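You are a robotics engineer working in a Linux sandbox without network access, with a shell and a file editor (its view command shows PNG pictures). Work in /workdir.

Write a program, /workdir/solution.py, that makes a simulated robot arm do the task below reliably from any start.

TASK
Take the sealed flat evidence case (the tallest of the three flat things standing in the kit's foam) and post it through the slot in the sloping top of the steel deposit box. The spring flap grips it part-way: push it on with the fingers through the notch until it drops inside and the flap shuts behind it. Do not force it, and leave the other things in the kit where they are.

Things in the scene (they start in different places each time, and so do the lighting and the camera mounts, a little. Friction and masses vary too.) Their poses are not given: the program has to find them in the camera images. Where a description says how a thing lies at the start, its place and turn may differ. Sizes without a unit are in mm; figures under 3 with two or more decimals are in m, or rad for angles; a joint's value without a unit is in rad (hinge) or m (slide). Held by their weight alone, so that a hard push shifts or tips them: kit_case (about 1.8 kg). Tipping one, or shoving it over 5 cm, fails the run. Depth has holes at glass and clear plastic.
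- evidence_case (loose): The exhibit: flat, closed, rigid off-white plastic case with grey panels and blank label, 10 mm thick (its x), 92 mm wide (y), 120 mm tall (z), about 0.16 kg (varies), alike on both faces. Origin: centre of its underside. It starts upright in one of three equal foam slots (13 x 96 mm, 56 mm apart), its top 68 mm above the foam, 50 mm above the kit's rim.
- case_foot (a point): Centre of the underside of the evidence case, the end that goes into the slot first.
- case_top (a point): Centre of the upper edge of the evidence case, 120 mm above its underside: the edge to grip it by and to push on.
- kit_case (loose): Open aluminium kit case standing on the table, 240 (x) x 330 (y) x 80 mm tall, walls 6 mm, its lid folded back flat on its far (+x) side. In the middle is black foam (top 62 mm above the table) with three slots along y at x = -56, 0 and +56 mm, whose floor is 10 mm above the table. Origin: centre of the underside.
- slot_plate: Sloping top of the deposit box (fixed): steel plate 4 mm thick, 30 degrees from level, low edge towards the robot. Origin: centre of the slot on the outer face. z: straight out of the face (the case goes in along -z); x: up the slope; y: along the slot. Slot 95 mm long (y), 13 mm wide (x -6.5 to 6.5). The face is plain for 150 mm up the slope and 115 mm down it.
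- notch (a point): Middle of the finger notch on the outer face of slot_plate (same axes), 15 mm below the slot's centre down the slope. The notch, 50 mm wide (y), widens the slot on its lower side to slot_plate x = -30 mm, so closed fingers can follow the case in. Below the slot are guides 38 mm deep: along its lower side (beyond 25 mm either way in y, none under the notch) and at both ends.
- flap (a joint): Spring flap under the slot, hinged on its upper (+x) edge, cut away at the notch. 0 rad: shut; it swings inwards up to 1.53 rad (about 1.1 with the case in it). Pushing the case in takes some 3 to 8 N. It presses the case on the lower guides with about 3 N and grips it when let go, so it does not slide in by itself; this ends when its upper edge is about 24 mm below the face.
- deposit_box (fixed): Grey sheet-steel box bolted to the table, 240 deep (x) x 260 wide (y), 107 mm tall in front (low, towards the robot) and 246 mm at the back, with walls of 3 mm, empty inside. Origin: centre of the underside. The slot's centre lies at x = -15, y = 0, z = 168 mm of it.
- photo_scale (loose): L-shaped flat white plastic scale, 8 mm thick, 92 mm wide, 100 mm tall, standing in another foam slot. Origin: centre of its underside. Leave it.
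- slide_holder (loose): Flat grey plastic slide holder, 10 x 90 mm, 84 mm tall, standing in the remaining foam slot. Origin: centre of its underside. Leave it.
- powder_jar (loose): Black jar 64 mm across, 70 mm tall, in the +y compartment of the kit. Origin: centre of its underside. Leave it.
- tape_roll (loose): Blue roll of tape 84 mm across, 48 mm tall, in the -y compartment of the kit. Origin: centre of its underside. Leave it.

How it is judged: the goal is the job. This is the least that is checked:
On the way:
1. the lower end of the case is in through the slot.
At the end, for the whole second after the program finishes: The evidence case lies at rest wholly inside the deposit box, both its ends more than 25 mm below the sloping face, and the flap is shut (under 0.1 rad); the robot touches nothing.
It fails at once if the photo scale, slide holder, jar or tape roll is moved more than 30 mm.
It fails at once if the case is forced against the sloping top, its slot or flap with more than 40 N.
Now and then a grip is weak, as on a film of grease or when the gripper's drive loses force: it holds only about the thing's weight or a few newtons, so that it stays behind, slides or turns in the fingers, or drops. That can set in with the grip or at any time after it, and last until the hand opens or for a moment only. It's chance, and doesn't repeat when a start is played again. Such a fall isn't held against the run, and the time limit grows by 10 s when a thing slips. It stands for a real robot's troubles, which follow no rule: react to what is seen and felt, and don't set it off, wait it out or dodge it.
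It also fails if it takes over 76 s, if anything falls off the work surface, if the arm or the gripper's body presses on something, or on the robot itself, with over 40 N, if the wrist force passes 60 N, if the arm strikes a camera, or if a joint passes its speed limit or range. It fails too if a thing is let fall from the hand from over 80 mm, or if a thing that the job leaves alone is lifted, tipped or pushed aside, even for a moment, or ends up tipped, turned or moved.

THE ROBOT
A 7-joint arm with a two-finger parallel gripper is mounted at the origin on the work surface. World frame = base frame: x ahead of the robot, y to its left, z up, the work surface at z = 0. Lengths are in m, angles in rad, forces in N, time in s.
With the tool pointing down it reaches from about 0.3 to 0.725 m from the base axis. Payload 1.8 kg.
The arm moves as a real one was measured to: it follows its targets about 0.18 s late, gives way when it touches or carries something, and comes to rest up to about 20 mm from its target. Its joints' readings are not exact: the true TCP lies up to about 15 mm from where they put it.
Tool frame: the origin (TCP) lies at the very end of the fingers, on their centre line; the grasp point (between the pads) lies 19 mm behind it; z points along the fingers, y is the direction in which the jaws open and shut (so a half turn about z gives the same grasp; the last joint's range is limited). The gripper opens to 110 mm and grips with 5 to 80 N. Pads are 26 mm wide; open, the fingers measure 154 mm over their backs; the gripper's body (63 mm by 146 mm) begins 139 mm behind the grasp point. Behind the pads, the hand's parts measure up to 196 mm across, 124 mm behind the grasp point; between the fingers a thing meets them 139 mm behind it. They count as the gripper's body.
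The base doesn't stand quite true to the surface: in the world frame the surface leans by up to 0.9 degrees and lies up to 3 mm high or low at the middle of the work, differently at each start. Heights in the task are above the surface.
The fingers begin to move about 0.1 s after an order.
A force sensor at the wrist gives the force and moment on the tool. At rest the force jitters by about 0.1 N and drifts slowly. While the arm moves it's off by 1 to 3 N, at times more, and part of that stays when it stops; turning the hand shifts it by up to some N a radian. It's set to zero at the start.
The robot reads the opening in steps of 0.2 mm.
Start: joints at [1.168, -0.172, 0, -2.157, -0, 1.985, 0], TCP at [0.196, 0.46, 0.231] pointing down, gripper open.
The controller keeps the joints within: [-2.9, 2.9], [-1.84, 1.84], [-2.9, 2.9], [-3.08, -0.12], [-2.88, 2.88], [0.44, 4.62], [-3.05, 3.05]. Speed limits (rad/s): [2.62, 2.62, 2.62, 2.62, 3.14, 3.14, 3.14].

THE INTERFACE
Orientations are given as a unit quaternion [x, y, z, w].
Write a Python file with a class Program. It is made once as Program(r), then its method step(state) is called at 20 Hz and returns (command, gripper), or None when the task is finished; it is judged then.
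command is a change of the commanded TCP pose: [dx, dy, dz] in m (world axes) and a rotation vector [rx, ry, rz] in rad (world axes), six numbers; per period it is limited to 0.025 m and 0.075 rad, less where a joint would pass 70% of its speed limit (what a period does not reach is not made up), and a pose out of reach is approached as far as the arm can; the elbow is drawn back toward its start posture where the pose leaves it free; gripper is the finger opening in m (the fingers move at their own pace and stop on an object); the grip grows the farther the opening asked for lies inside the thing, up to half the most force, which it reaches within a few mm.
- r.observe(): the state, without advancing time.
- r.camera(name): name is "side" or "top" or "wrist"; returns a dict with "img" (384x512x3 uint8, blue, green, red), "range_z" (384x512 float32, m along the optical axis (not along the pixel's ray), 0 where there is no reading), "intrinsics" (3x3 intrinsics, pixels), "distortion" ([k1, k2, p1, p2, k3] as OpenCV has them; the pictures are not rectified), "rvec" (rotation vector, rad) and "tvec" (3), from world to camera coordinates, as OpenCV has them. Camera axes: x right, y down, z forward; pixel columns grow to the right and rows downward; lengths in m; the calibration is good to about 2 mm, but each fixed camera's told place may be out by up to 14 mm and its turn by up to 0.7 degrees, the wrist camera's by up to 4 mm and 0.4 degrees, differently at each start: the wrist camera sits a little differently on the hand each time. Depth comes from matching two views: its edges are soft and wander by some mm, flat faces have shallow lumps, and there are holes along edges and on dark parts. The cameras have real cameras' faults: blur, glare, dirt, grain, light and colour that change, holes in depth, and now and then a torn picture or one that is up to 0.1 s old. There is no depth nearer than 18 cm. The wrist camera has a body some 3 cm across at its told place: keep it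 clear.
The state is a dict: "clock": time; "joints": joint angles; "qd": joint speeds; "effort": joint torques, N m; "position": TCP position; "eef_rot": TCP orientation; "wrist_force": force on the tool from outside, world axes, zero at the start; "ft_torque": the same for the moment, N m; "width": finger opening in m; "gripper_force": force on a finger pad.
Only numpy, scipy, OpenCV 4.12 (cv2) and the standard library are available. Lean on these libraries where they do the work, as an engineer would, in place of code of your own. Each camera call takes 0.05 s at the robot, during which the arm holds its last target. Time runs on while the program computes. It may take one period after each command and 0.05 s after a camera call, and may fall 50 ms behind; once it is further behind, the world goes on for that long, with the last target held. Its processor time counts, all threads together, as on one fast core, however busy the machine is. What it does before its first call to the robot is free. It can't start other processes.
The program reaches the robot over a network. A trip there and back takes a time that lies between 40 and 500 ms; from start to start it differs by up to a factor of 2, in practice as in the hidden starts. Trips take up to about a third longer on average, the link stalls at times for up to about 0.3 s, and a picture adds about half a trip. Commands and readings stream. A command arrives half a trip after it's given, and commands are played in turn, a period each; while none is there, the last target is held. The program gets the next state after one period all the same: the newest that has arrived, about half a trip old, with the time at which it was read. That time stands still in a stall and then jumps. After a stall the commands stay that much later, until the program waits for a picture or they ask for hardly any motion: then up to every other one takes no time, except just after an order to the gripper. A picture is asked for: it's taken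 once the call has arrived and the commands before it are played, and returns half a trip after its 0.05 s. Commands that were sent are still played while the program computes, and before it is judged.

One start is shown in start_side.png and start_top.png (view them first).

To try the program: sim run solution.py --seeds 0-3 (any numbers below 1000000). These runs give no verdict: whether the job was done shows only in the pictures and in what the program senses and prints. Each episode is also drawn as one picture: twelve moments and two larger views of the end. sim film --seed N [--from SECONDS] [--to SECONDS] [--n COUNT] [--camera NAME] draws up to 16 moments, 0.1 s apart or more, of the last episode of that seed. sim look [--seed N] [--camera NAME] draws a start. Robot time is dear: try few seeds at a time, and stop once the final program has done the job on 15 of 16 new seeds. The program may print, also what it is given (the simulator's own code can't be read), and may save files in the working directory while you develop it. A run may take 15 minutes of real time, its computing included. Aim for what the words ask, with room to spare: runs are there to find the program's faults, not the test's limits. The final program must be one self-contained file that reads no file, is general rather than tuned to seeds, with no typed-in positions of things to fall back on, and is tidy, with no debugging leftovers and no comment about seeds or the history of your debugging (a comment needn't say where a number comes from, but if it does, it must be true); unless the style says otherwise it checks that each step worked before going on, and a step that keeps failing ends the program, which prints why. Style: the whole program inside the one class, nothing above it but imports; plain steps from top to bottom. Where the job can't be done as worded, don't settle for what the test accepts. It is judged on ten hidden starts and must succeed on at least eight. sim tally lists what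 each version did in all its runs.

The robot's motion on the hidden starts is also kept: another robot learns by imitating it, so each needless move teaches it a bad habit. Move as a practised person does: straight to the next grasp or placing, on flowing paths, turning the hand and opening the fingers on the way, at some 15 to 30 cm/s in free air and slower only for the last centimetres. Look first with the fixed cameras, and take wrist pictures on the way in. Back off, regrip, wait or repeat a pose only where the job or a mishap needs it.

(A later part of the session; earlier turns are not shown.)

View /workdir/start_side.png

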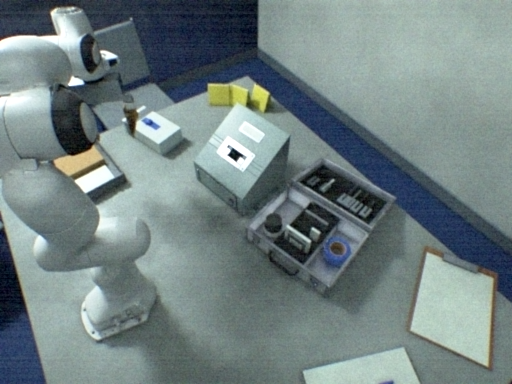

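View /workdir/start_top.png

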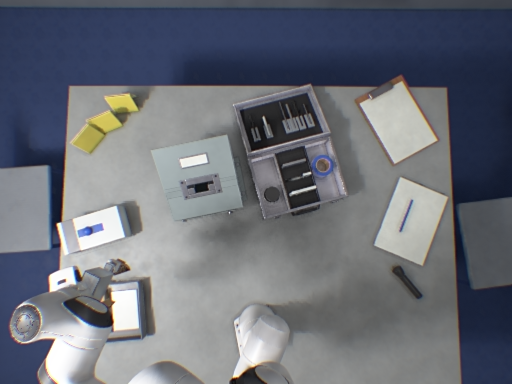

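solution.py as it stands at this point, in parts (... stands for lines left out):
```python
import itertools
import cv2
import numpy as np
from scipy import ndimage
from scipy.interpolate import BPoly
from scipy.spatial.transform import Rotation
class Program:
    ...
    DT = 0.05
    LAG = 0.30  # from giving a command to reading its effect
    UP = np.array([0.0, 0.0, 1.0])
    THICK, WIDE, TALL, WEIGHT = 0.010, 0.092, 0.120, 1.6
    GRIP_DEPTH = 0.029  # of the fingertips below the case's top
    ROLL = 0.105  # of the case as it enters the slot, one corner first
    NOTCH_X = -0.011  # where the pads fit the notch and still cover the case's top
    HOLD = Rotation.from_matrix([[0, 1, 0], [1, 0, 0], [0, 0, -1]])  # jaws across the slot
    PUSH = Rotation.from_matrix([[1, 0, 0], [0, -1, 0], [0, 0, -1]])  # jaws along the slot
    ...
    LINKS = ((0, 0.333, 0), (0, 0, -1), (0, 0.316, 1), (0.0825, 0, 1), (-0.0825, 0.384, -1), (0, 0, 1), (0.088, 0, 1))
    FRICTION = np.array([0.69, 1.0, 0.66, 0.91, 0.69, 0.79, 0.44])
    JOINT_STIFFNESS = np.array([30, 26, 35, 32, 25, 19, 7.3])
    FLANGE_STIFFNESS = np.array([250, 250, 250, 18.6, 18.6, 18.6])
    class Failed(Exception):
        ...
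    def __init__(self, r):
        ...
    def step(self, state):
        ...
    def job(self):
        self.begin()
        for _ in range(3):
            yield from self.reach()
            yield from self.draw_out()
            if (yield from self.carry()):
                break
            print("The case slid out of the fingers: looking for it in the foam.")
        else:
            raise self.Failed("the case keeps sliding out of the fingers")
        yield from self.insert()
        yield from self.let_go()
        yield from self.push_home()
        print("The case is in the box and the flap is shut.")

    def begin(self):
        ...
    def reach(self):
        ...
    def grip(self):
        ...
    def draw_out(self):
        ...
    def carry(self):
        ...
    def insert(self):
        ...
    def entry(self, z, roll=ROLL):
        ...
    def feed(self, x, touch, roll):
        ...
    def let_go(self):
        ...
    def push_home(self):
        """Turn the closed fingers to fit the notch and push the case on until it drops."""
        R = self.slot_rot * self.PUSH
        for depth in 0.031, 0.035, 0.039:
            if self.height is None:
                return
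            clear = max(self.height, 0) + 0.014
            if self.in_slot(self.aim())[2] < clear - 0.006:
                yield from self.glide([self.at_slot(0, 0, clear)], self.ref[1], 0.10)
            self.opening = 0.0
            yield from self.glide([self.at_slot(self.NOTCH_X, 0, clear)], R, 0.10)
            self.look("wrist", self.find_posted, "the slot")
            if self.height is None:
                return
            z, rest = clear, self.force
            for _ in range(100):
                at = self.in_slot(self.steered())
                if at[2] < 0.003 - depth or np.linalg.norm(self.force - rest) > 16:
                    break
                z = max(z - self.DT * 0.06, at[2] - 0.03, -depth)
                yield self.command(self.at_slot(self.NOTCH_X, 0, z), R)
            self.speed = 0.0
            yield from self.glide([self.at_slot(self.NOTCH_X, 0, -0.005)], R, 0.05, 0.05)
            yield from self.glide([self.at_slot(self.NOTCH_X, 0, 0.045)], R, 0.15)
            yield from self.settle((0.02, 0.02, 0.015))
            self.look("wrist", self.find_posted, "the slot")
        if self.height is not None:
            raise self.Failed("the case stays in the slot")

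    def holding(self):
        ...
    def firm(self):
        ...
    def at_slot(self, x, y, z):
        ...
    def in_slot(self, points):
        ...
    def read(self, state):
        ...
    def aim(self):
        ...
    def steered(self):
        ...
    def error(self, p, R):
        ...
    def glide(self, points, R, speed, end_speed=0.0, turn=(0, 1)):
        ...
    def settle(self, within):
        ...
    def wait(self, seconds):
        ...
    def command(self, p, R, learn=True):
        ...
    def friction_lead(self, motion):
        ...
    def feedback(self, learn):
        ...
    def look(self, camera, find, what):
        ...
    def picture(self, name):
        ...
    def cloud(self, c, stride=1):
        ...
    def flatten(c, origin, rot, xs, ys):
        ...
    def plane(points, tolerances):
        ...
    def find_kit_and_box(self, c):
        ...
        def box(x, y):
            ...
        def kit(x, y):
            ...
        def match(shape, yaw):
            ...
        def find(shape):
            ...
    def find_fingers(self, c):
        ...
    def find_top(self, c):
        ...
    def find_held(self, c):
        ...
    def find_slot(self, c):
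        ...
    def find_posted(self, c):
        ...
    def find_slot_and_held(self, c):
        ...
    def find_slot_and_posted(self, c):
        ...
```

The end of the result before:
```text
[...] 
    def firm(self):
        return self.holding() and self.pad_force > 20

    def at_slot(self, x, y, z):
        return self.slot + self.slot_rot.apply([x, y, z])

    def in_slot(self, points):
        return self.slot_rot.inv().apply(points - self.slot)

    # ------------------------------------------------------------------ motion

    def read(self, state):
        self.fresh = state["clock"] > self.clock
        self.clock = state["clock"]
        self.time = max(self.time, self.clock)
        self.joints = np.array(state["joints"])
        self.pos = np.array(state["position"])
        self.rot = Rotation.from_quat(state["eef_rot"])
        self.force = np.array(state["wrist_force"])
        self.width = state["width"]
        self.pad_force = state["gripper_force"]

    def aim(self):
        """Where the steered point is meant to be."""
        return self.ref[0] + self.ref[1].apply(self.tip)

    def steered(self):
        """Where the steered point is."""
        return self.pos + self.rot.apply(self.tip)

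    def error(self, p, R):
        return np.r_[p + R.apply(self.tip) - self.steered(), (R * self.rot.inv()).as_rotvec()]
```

```bash
cd /workdir; sim run solution.py --seeds 100-115 | grep -v "printed:"; sim tally | tail -3
```

```text
seed 100: ran (20.03 s, 0.09 s of it while the program computed)
  peaks (forces smoothed over 0.04 s; joint_speed as a share of its limit): {'wrist_N': 3.61, 'joint_speed': 0.4}
    The case is in the box and the flap is shut.
seed 101: ran (20.93 s, 0.09 s of it while the program computed)
  peaks (forces smoothed over 0.04 s; joint_speed as a share of its limit): {'wrist_N': 4.71, 'joint_speed': 0.39}
    The case is in the box and the flap is shut.
seed 102: ran (20.27 s, 0.08 s of it while the program computed)
  peaks (forces smoothed over 0.04 s; joint_speed as a share of its limit): {'wrist_N': 3.56, 'joint_speed': 0.39}
    The case is in the box and the flap is shut.
seed 103: ran (21.56 s, 0.09 s of it while the program computed)
  peaks (forces smoothed over 0.04 s; joint_speed as a share of its limit): {'wrist_N': 4.57, 'joint_speed': 0.38}
    The case is in the box and the flap is shut.
seed 104: ran (20.03 s, 0.07 s of it while the program computed)
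  peaks (forces smoothed over 0.04 s; joint_speed as a share of its limit): {'wrist_N': 3.71, 'joint_speed': 0.37}
    The case is in the box and the flap is shut.
seed 105: ran (20.56 s, 0.08 s of it while the program computed)
  peaks (forces smoothed over 0.04 s; joint_speed as a share of its limit): {'wrist_N': 3.51, 'joint_speed': 0.39}
    The case is in the box and the flap is shut.
seed 106: ran (20.36 s, 0.08 s of it while the program computed)
  peaks (forces smoothed over 0.04 s; joint_speed as a share of its limit): {'wrist_N': 5.7, 'joint_speed': 0.4}
    The case is in the box and the flap is shut.
seed 107: ran (20.02 s, 0.09 s of it while the program computed)
  peaks (forces smoothed over 0.04 s; joint_speed as a share of its limit): {'wrist_N': 3.29, 'joint_speed': 0.4}
    The case is in the box and the flap is shut.
seed 108: ran (14.81 s, 0.07 s of it while the program computed)
  peaks (forces smoothed over 0.04 s; joint_speed as a share of its limit): {'wrist_N': 3.28, 'joint_speed': 0.33}
    The case is in the box and the flap is shut.
seed 109: ran (21.89 s, 0.07 s of it while the program computed)
  peaks (forces smoothed over 0.04 s; joint_speed as a share of its limit): {'wrist_N': 4.93, 'joint_speed': 0.39}
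    The case is in the box and the flap is shut.
seed 110: ran (21.82 s, 0.07 s of it while the program computed)
  peaks (forces smoothed over 0.04 s; joint_speed as a share of its limit): {'wrist_N': 5.55, 'joint_speed': 0.37}
    The case is in the box and the flap is shut.
seed 111: ran (16.59 s, 0.08 s of it while the program computed)
  peaks (forces smoothed over 0.04 s; joint_speed as a share of its limit): {'wrist_N': 11.14, 'joint_speed': 0.27}
    The case slipped in the foam: gripping it again.
    The case is in the box and the flap is shut.
seed 112: ran (20.84 s, 0.08 s of it while the program computed)
  peaks (forces smoothed over 0.04 s; joint_speed as a share of its limit): {'wrist_N': 4.79, 'joint_speed': 0.36}
    The case is in the box and the flap is shut.
seed 113: ran (15.03 s, 0.07 s of it while the program computed)
  peaks (forces smoothed over 0.04 s; joint_speed as a share of its limit): {'wrist_N': 5.19, 'joint_speed': 0.33}
    The case is in the box and the flap is shut.
seed 114: ran (15.38 s, 0.07 s of it while the program computed)
  peaks (forces smoothed over 0.04 s; joint_speed as a share of its limit): {'wrist_N': 4.74, 'joint_speed': 0.33}
    The case is in the box and the flap is shut.
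seed 115: ran (20.82 s, 0.07 s of it while the program computed)
  peaks (forces smoothed over 0.04 s; joint_speed as a share of its limit): {'wrist_N': 5.78, 'joint_speed': 0.39}
    The case is in the box and the flap is shut.
seed 100 drawn, picture: /workdir/pics/film_51_100.png
seed 101 drawn, picture: /workdir/pics/film_51_101.png
seed 102 drawn, picture: /workdir/pics/film_51_102.png
seed 103 drawn, picture: /workdir/pics/film_51_103.png
seed 104 drawn, picture: /workdir/pics/film_51_104.png
seed 105 drawn, picture: /workdir/pics/film_51_105.png
seed 106 drawn, picture: /workdir/pics/film_51_106.png
seed 107 drawn, picture: /workdir/pics/film_51_107.png
seed 108 drawn, picture: /workdir/pics/film_51_108.png
seed 109 drawn, picture: /workdir/pics/film_51_109.png
seed 110 drawn, picture: /workdir/pics/film_51_110.png
seed 111 drawn, picture: /workdir/pics/film_51_111.png
seed 112 drawn, picture: /workdir/pics/film_51_112.png
seed 113 drawn, picture: /workdir/pics/film_51_113.png
seed 114 drawn, picture: /workdir/pics/film_51_114.png
seed 115 drawn, picture: /workdir/pics/film_51_115.png
16 run
version 9, devA.py: 2 runs, on seeds 20-21; peak wrist force 4 N, highest fall 40 mm, largest shift of a thing to be left alone 1 mm
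version 10, devA.py: 2 runs, on seeds 20-21; peak wrist force 7 N, highest fall 33 mm, largest shift of a thing to be left alone 1 mm
version 11, solution.py as it stands: 16 runs, on seeds 100-115; peak wrist force 11 N, highest fall 35 mm, largest shift of a thing to be left alone 0 mm
```

```bash
cd /workdir; python3 - <<'E'
import cv2,numpy as np
o=[]
for s in range(100,116):
    im=cv2.imread('pics/film_51_%d.png'%s);a=np.hstack([im[760:1000,180:420],cv2.resize(im[740:980,740:1060],(320,240))]);cv2.putText(a,str(s),(5,20),0,.7,(0,0,255),2);o.append(a)
o+=[0*a]*2
cv2.imwrite('w.png',np.vstack([np.hstack(o[i:i+3]) for i in range(0,18,3)]))
E
sim film --seed 111 --from 4.5 --to 9 --n 16 --camera wrist; sim tally
```

View /workdir/w.png

View /workdir/pics/film_51_111.png

```text
picture: /workdir/pics/part_2_111.png
version 1, probe.py: 6 runs, on seeds 0-5; peak wrist force 0 N, highest fall 0 mm, largest shift of a thing to be left alone 0 mm
version 2, base.py: 2 runs, on seeds 0-1; peak wrist force 2 N, highest fall 0 mm, largest shift of a thing to be left alone 0 mm
version 3, dev.py: 2 runs, on seeds 0-1; peak wrist force 4 N, highest fall 20 mm, largest shift of a thing to be left alone 0 mm
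version 4, dev.py: 3 runs, on seeds 1-3; peak wrist force 28 N, highest fall 25 mm, largest shift of a thing to be left alone 0 mm
version 5, dev.py: 6 runs, on seeds 4-9; peak wrist force 23 N, highest fall 26 mm, largest shift of a thing to be left alone 0 mm
version 6, dev.py: 8 runs, on seeds 10-17; peak wrist force 7 N, highest fall 22 mm, largest shift of a thing to be left alone 0 mm
version 7, devA.py: 2 runs, on seeds 18-19; peak wrist force 5 N, highest fall 18 mm, largest shift of a thing to be left alone 0 mm
version 8, devA.py: 2 runs, on seeds 18-19; peak wrist force 10 N, highest fall 26 mm, largest shift of a thing to be left alone 0 mm
version 9, devA.py: 2 runs, on seeds 20-21; peak wrist force 4 N, highest fall 40 mm, largest shift of a thing to be left alone 1 mm
version 10, devA.py: 2 runs, on seeds 20-21; peak wrist force 7 N, highest fall 33 mm, largest shift of a thing to be left alone 1 mm
version 11, solution.py as it stands: 16 runs, on seeds 100-115; peak wrist force 11 N, highest fall 35 mm, largest shift of a thing to be left alone 0 mm
```

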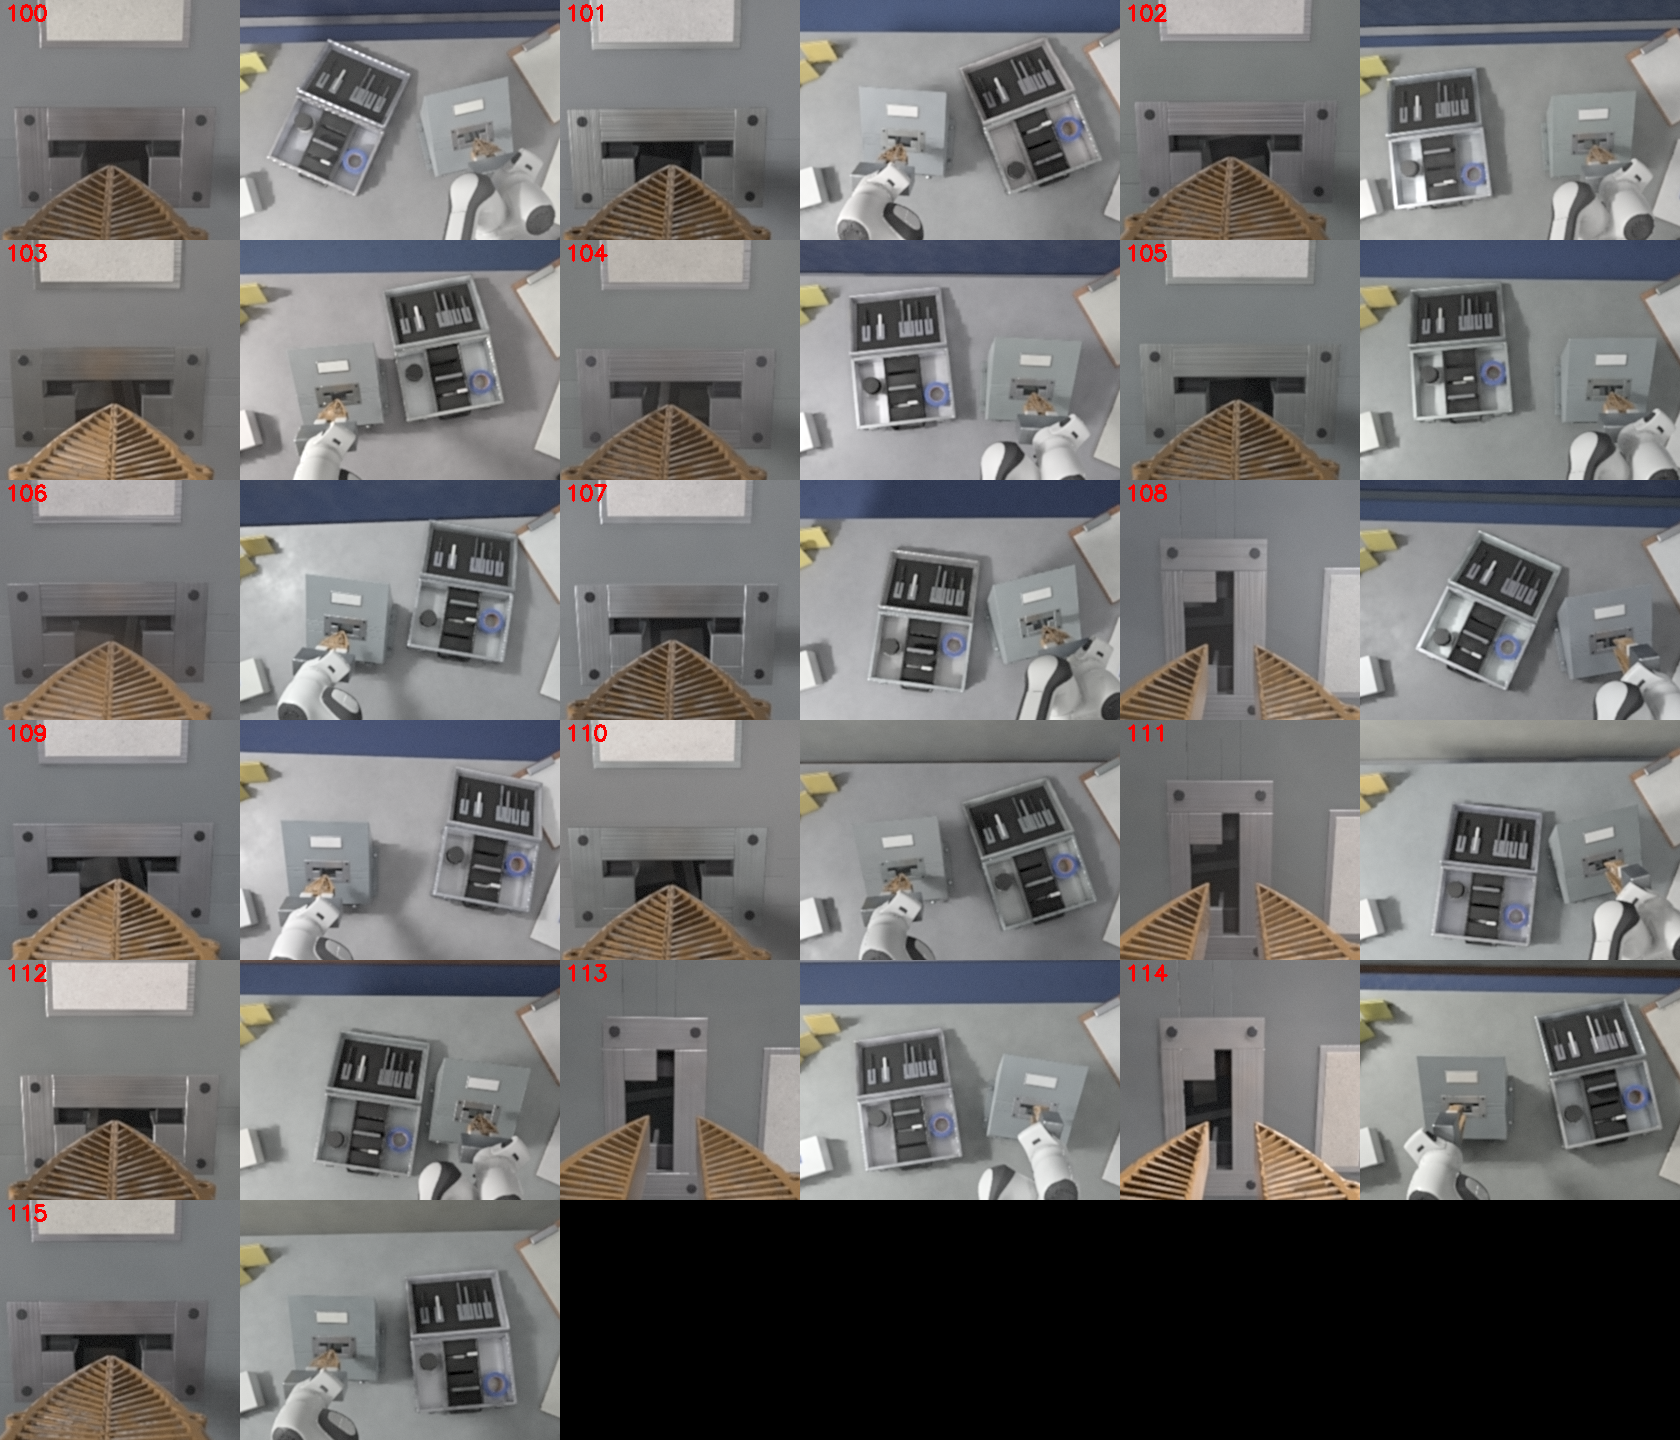

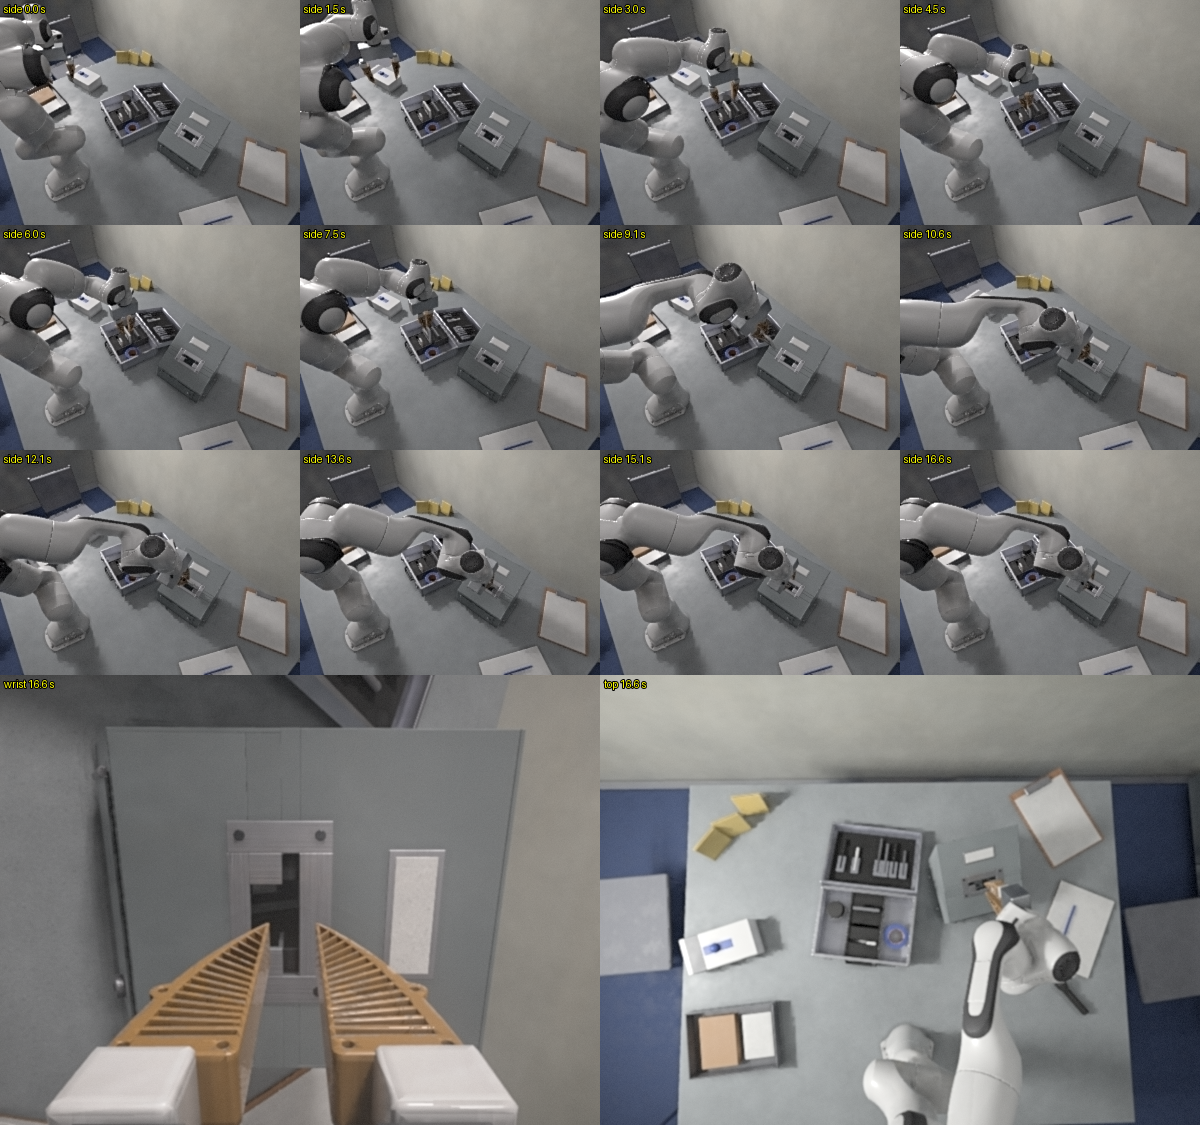

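View /workdir/pics/part_2_111.png

```bash
cd /workdir; sim film --seed 108 --from 12.9 --to 14.8 --n 16 --camera wrist
```

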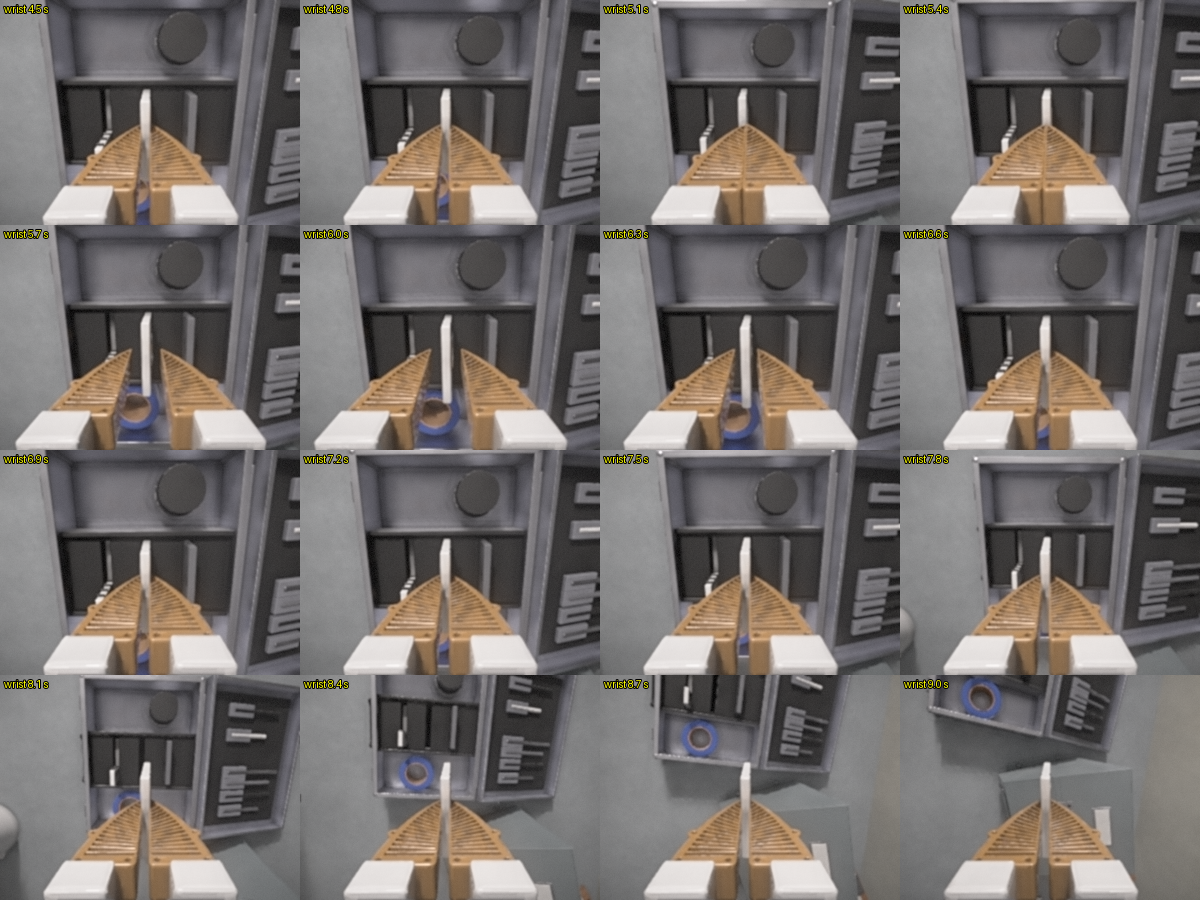

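```text
picture: /workdir/pics/part_3_108.png
```

```bash
cd /workdir; python3 - <<'E'
s=open('solution.py').read()
def rep(a,b):
    global s
    assert s.count(a)==1,a
    s=s.replace(a,b)
rep('''        yield from self.push_home()
''','''        if self.height is None or not (yield from self.push_home()):
            yield from self.wait(0.8)  # it has only just slid in by itself: let it come to rest
''')
rep('''push the case on until it drops."""''','''push the case on until it drops; False if it went unpushed."""''')
rep('''"""Turn the closed fingers to fit the notch and push the case on until it drops; False if it went unpushed."""''','''"""Turn the closed fingers to fit the notch and push the case on until it drops; False if it drops first."""''')
rep('''            if self.height is None:
                return
            clear =''','''            clear =''')
rep('''            if self.height is None:
                return
            z, rest''','''            if self.height is None:
                return False
            z, rest''')
rep('''        if self.height is not None:
            raise self.Failed("the case stays in the slot")''','''            if self.height is None:
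                return True
        raise self.Failed("the case stays in the slot")''')
open('solution.py','w').write(s)
E
awk 'length>120' solution.py; grep -n "note\|DBG\|seed" solution.py; sim run solution.py --seeds 200-215 | grep -v "printed:" | tee l3.txt | grep -v drawn; sim tally | tail -1
python3 - <<'E'
import cv2,numpy as np,re
o=[]
for s,f in re.findall(r'seed (\d+) drawn, picture: (\S+)',open('/workdir/l3.txt').read()):
    im=cv2.imread(f);a=np.hstack([im[760:1000,180:420],im[740:980,740:1060]]);cv2.putText(a,str(s),(5,20),0,.7,(0,0,255),2);o.append(a)
o+=[0*a]*2
cv2.imwrite('/workdir/w.png',np.vstack([np.hstack(o[i:i+3]) for i in range(0,18,3)]))
E
```

View /workdir/w.png

```text
seed 200: ran (20.68 s, 0.09 s of it while the program computed)
  peaks (forces smoothed over 0.04 s; joint_speed as a share of its limit): {'wrist_N': 3.43, 'joint_speed': 0.37}
    The case is in the box and the flap is shut.
seed 201: ran (15.69 s, 0.07 s of it while the program computed)
  peaks (forces smoothed over 0.04 s; joint_speed as a share of its limit): {'wrist_N': 3.66, 'joint_speed': 0.32}
    The case is in the box and the flap is shut.
seed 202: ran (19.22 s, 0.1 s of it while the program computed)
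  peaks (forces smoothed over 0.04 s; joint_speed as a share of its limit): {'wrist_N': 3.43, 'joint_speed': 0.39}
    The case is in the box and the flap is shut.
seed 203: ran (20.17 s, 0.06 s of it while the program computed)
  peaks (forces smoothed over 0.04 s; joint_speed as a share of its limit): {'wrist_N': 5.04, 'joint_speed': 0.37}
    The case is in the box and the flap is shut.
seed 204: ran (20.85 s, 0.05 s of it while the program computed)
  peaks (forces smoothed over 0.04 s; joint_speed as a share of its limit): {'wrist_N': 8.21, 'joint_speed': 0.37}
    The case is in the box and the flap is shut.
seed 205: ran (22.79 s, 0.09 s of it while the program computed)
  peaks (forces smoothed over 0.04 s; joint_speed as a share of its limit): {'wrist_N': 9.82, 'joint_speed': 0.37}
    The case slipped in the foam: gripping it again.
    The case is in the box and the flap is shut.
seed 206: ran (20.47 s, 0.06 s of it while the program computed)
  peaks (forces smoothed over 0.04 s; joint_speed as a share of its limit): {'wrist_N': 3.27, 'joint_speed': 0.4}
    The case is in the box and the flap is shut.
seed 207: ran (15.41 s, 0.1 s of it while the program computed)
  peaks (forces smoothed over 0.04 s; joint_speed as a share of its limit): {'wrist_N': 4.18, 'joint_speed': 0.24}
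    The case is in the box and the flap is shut.
seed 208: ran (15.57 s, 0.07 s of it while the program computed)
  peaks (forces smoothed over 0.04 s; joint_speed as a share of its limit): {'wrist_N': 3.67, 'joint_speed': 0.38}
    The case is in the box and the flap is shut.
seed 209: ran (16.41 s, 0.07 s of it while the program computed)
  peaks (forces smoothed over 0.04 s; joint_speed as a share of its limit): {'wrist_N': 4.21, 'joint_speed': 0.32}
    The case is in the box and the flap is shut.
seed 210: ran (20.96 s, 0.07 s of it while the program computed)
  peaks (forces smoothed over 0.04 s; joint_speed as a share of its limit): {'wrist_N': 5.64, 'joint_speed': 0.39}
    The case is in the box and the flap is shut.
seed 211: ran (20.85 s, 0.06 s of it while the program computed)
  peaks (forces smoothed over 0.04 s; joint_speed as a share of its limit): {'wrist_N': 3.67, 'joint_speed': 0.38}
    The case is in the box and the flap is shut.
seed 212: ran (20.81 s, 0.1 s of it while the program computed)
  peaks (forces smoothed over 0.04 s; joint_speed as a share of its limit): {'wrist_N': 4.45, 'joint_speed': 0.37}
    The case is in the box and the flap is shut.
seed 213: ran (16.54 s, 0.09 s of it while the program computed)
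  peaks (forces smoothed over 0.04 s; joint_speed as a share of its limit): {'wrist_N': 5.29, 'joint_speed': 0.35}
    The case is in the box and the flap is shut.
seed 214: ran (19.84 s, 0.09 s of it while the program computed)
  peaks (forces smoothed over 0.04 s; joint_speed as a share of its limit): {'wrist_N': 4.32, 'joint_speed': 0.36}
    The case is in the box and the flap is shut.
seed 215: ran (15.51 s, 0.08 s of it while the program computed)
  peaks (forces smoothed over 0.04 s; joint_speed as a share of its limit): {'wrist_N': 3.56, 'joint_speed': 0.38}
    The case is in the box and the flap is shut.
16 run
version 12, solution.py as it stands: 16 runs, on seeds 200-215; peak wrist force 10 N, highest fall 27 mm, largest shift of a thing to be left alone 0 mm
```

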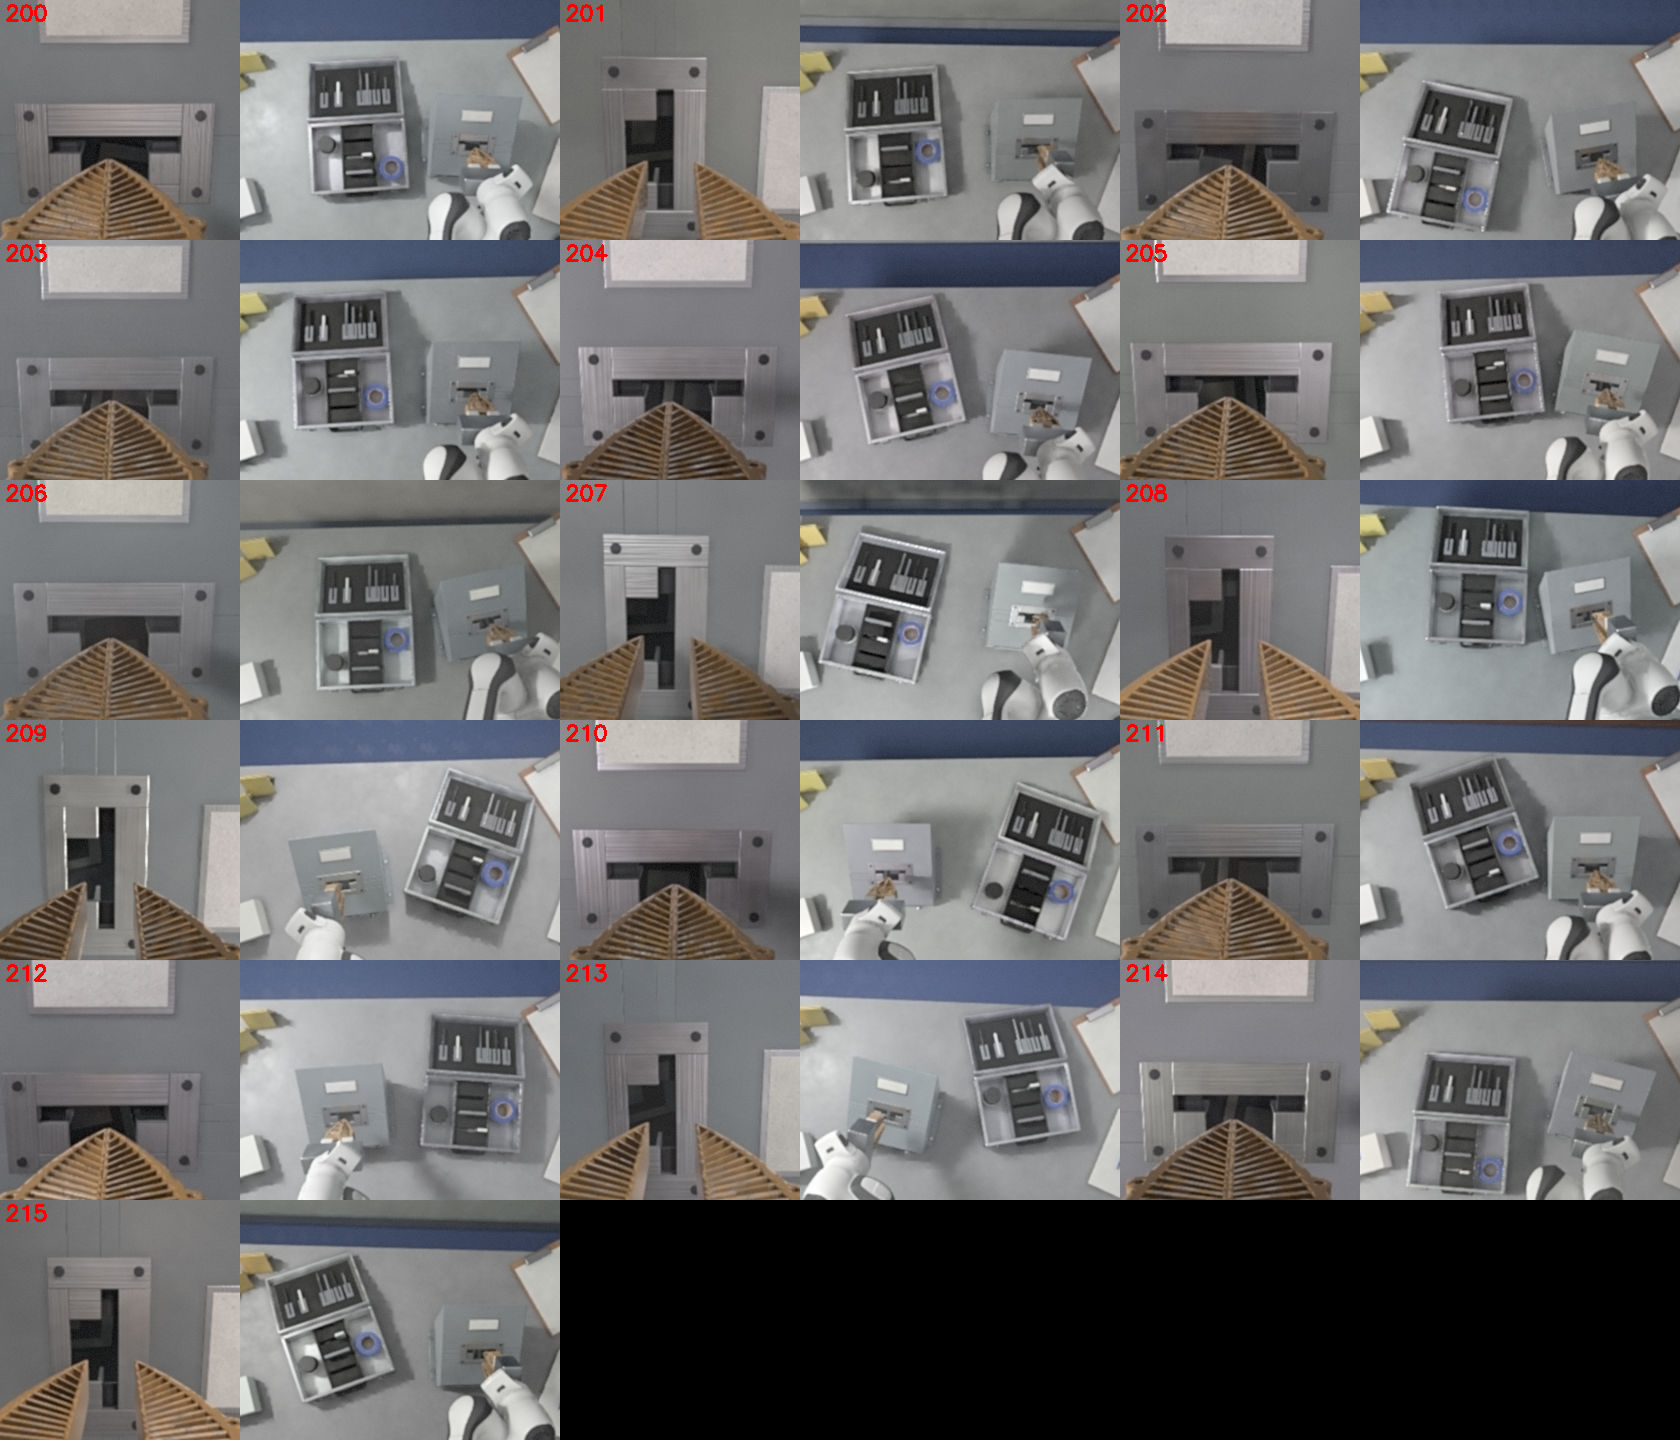

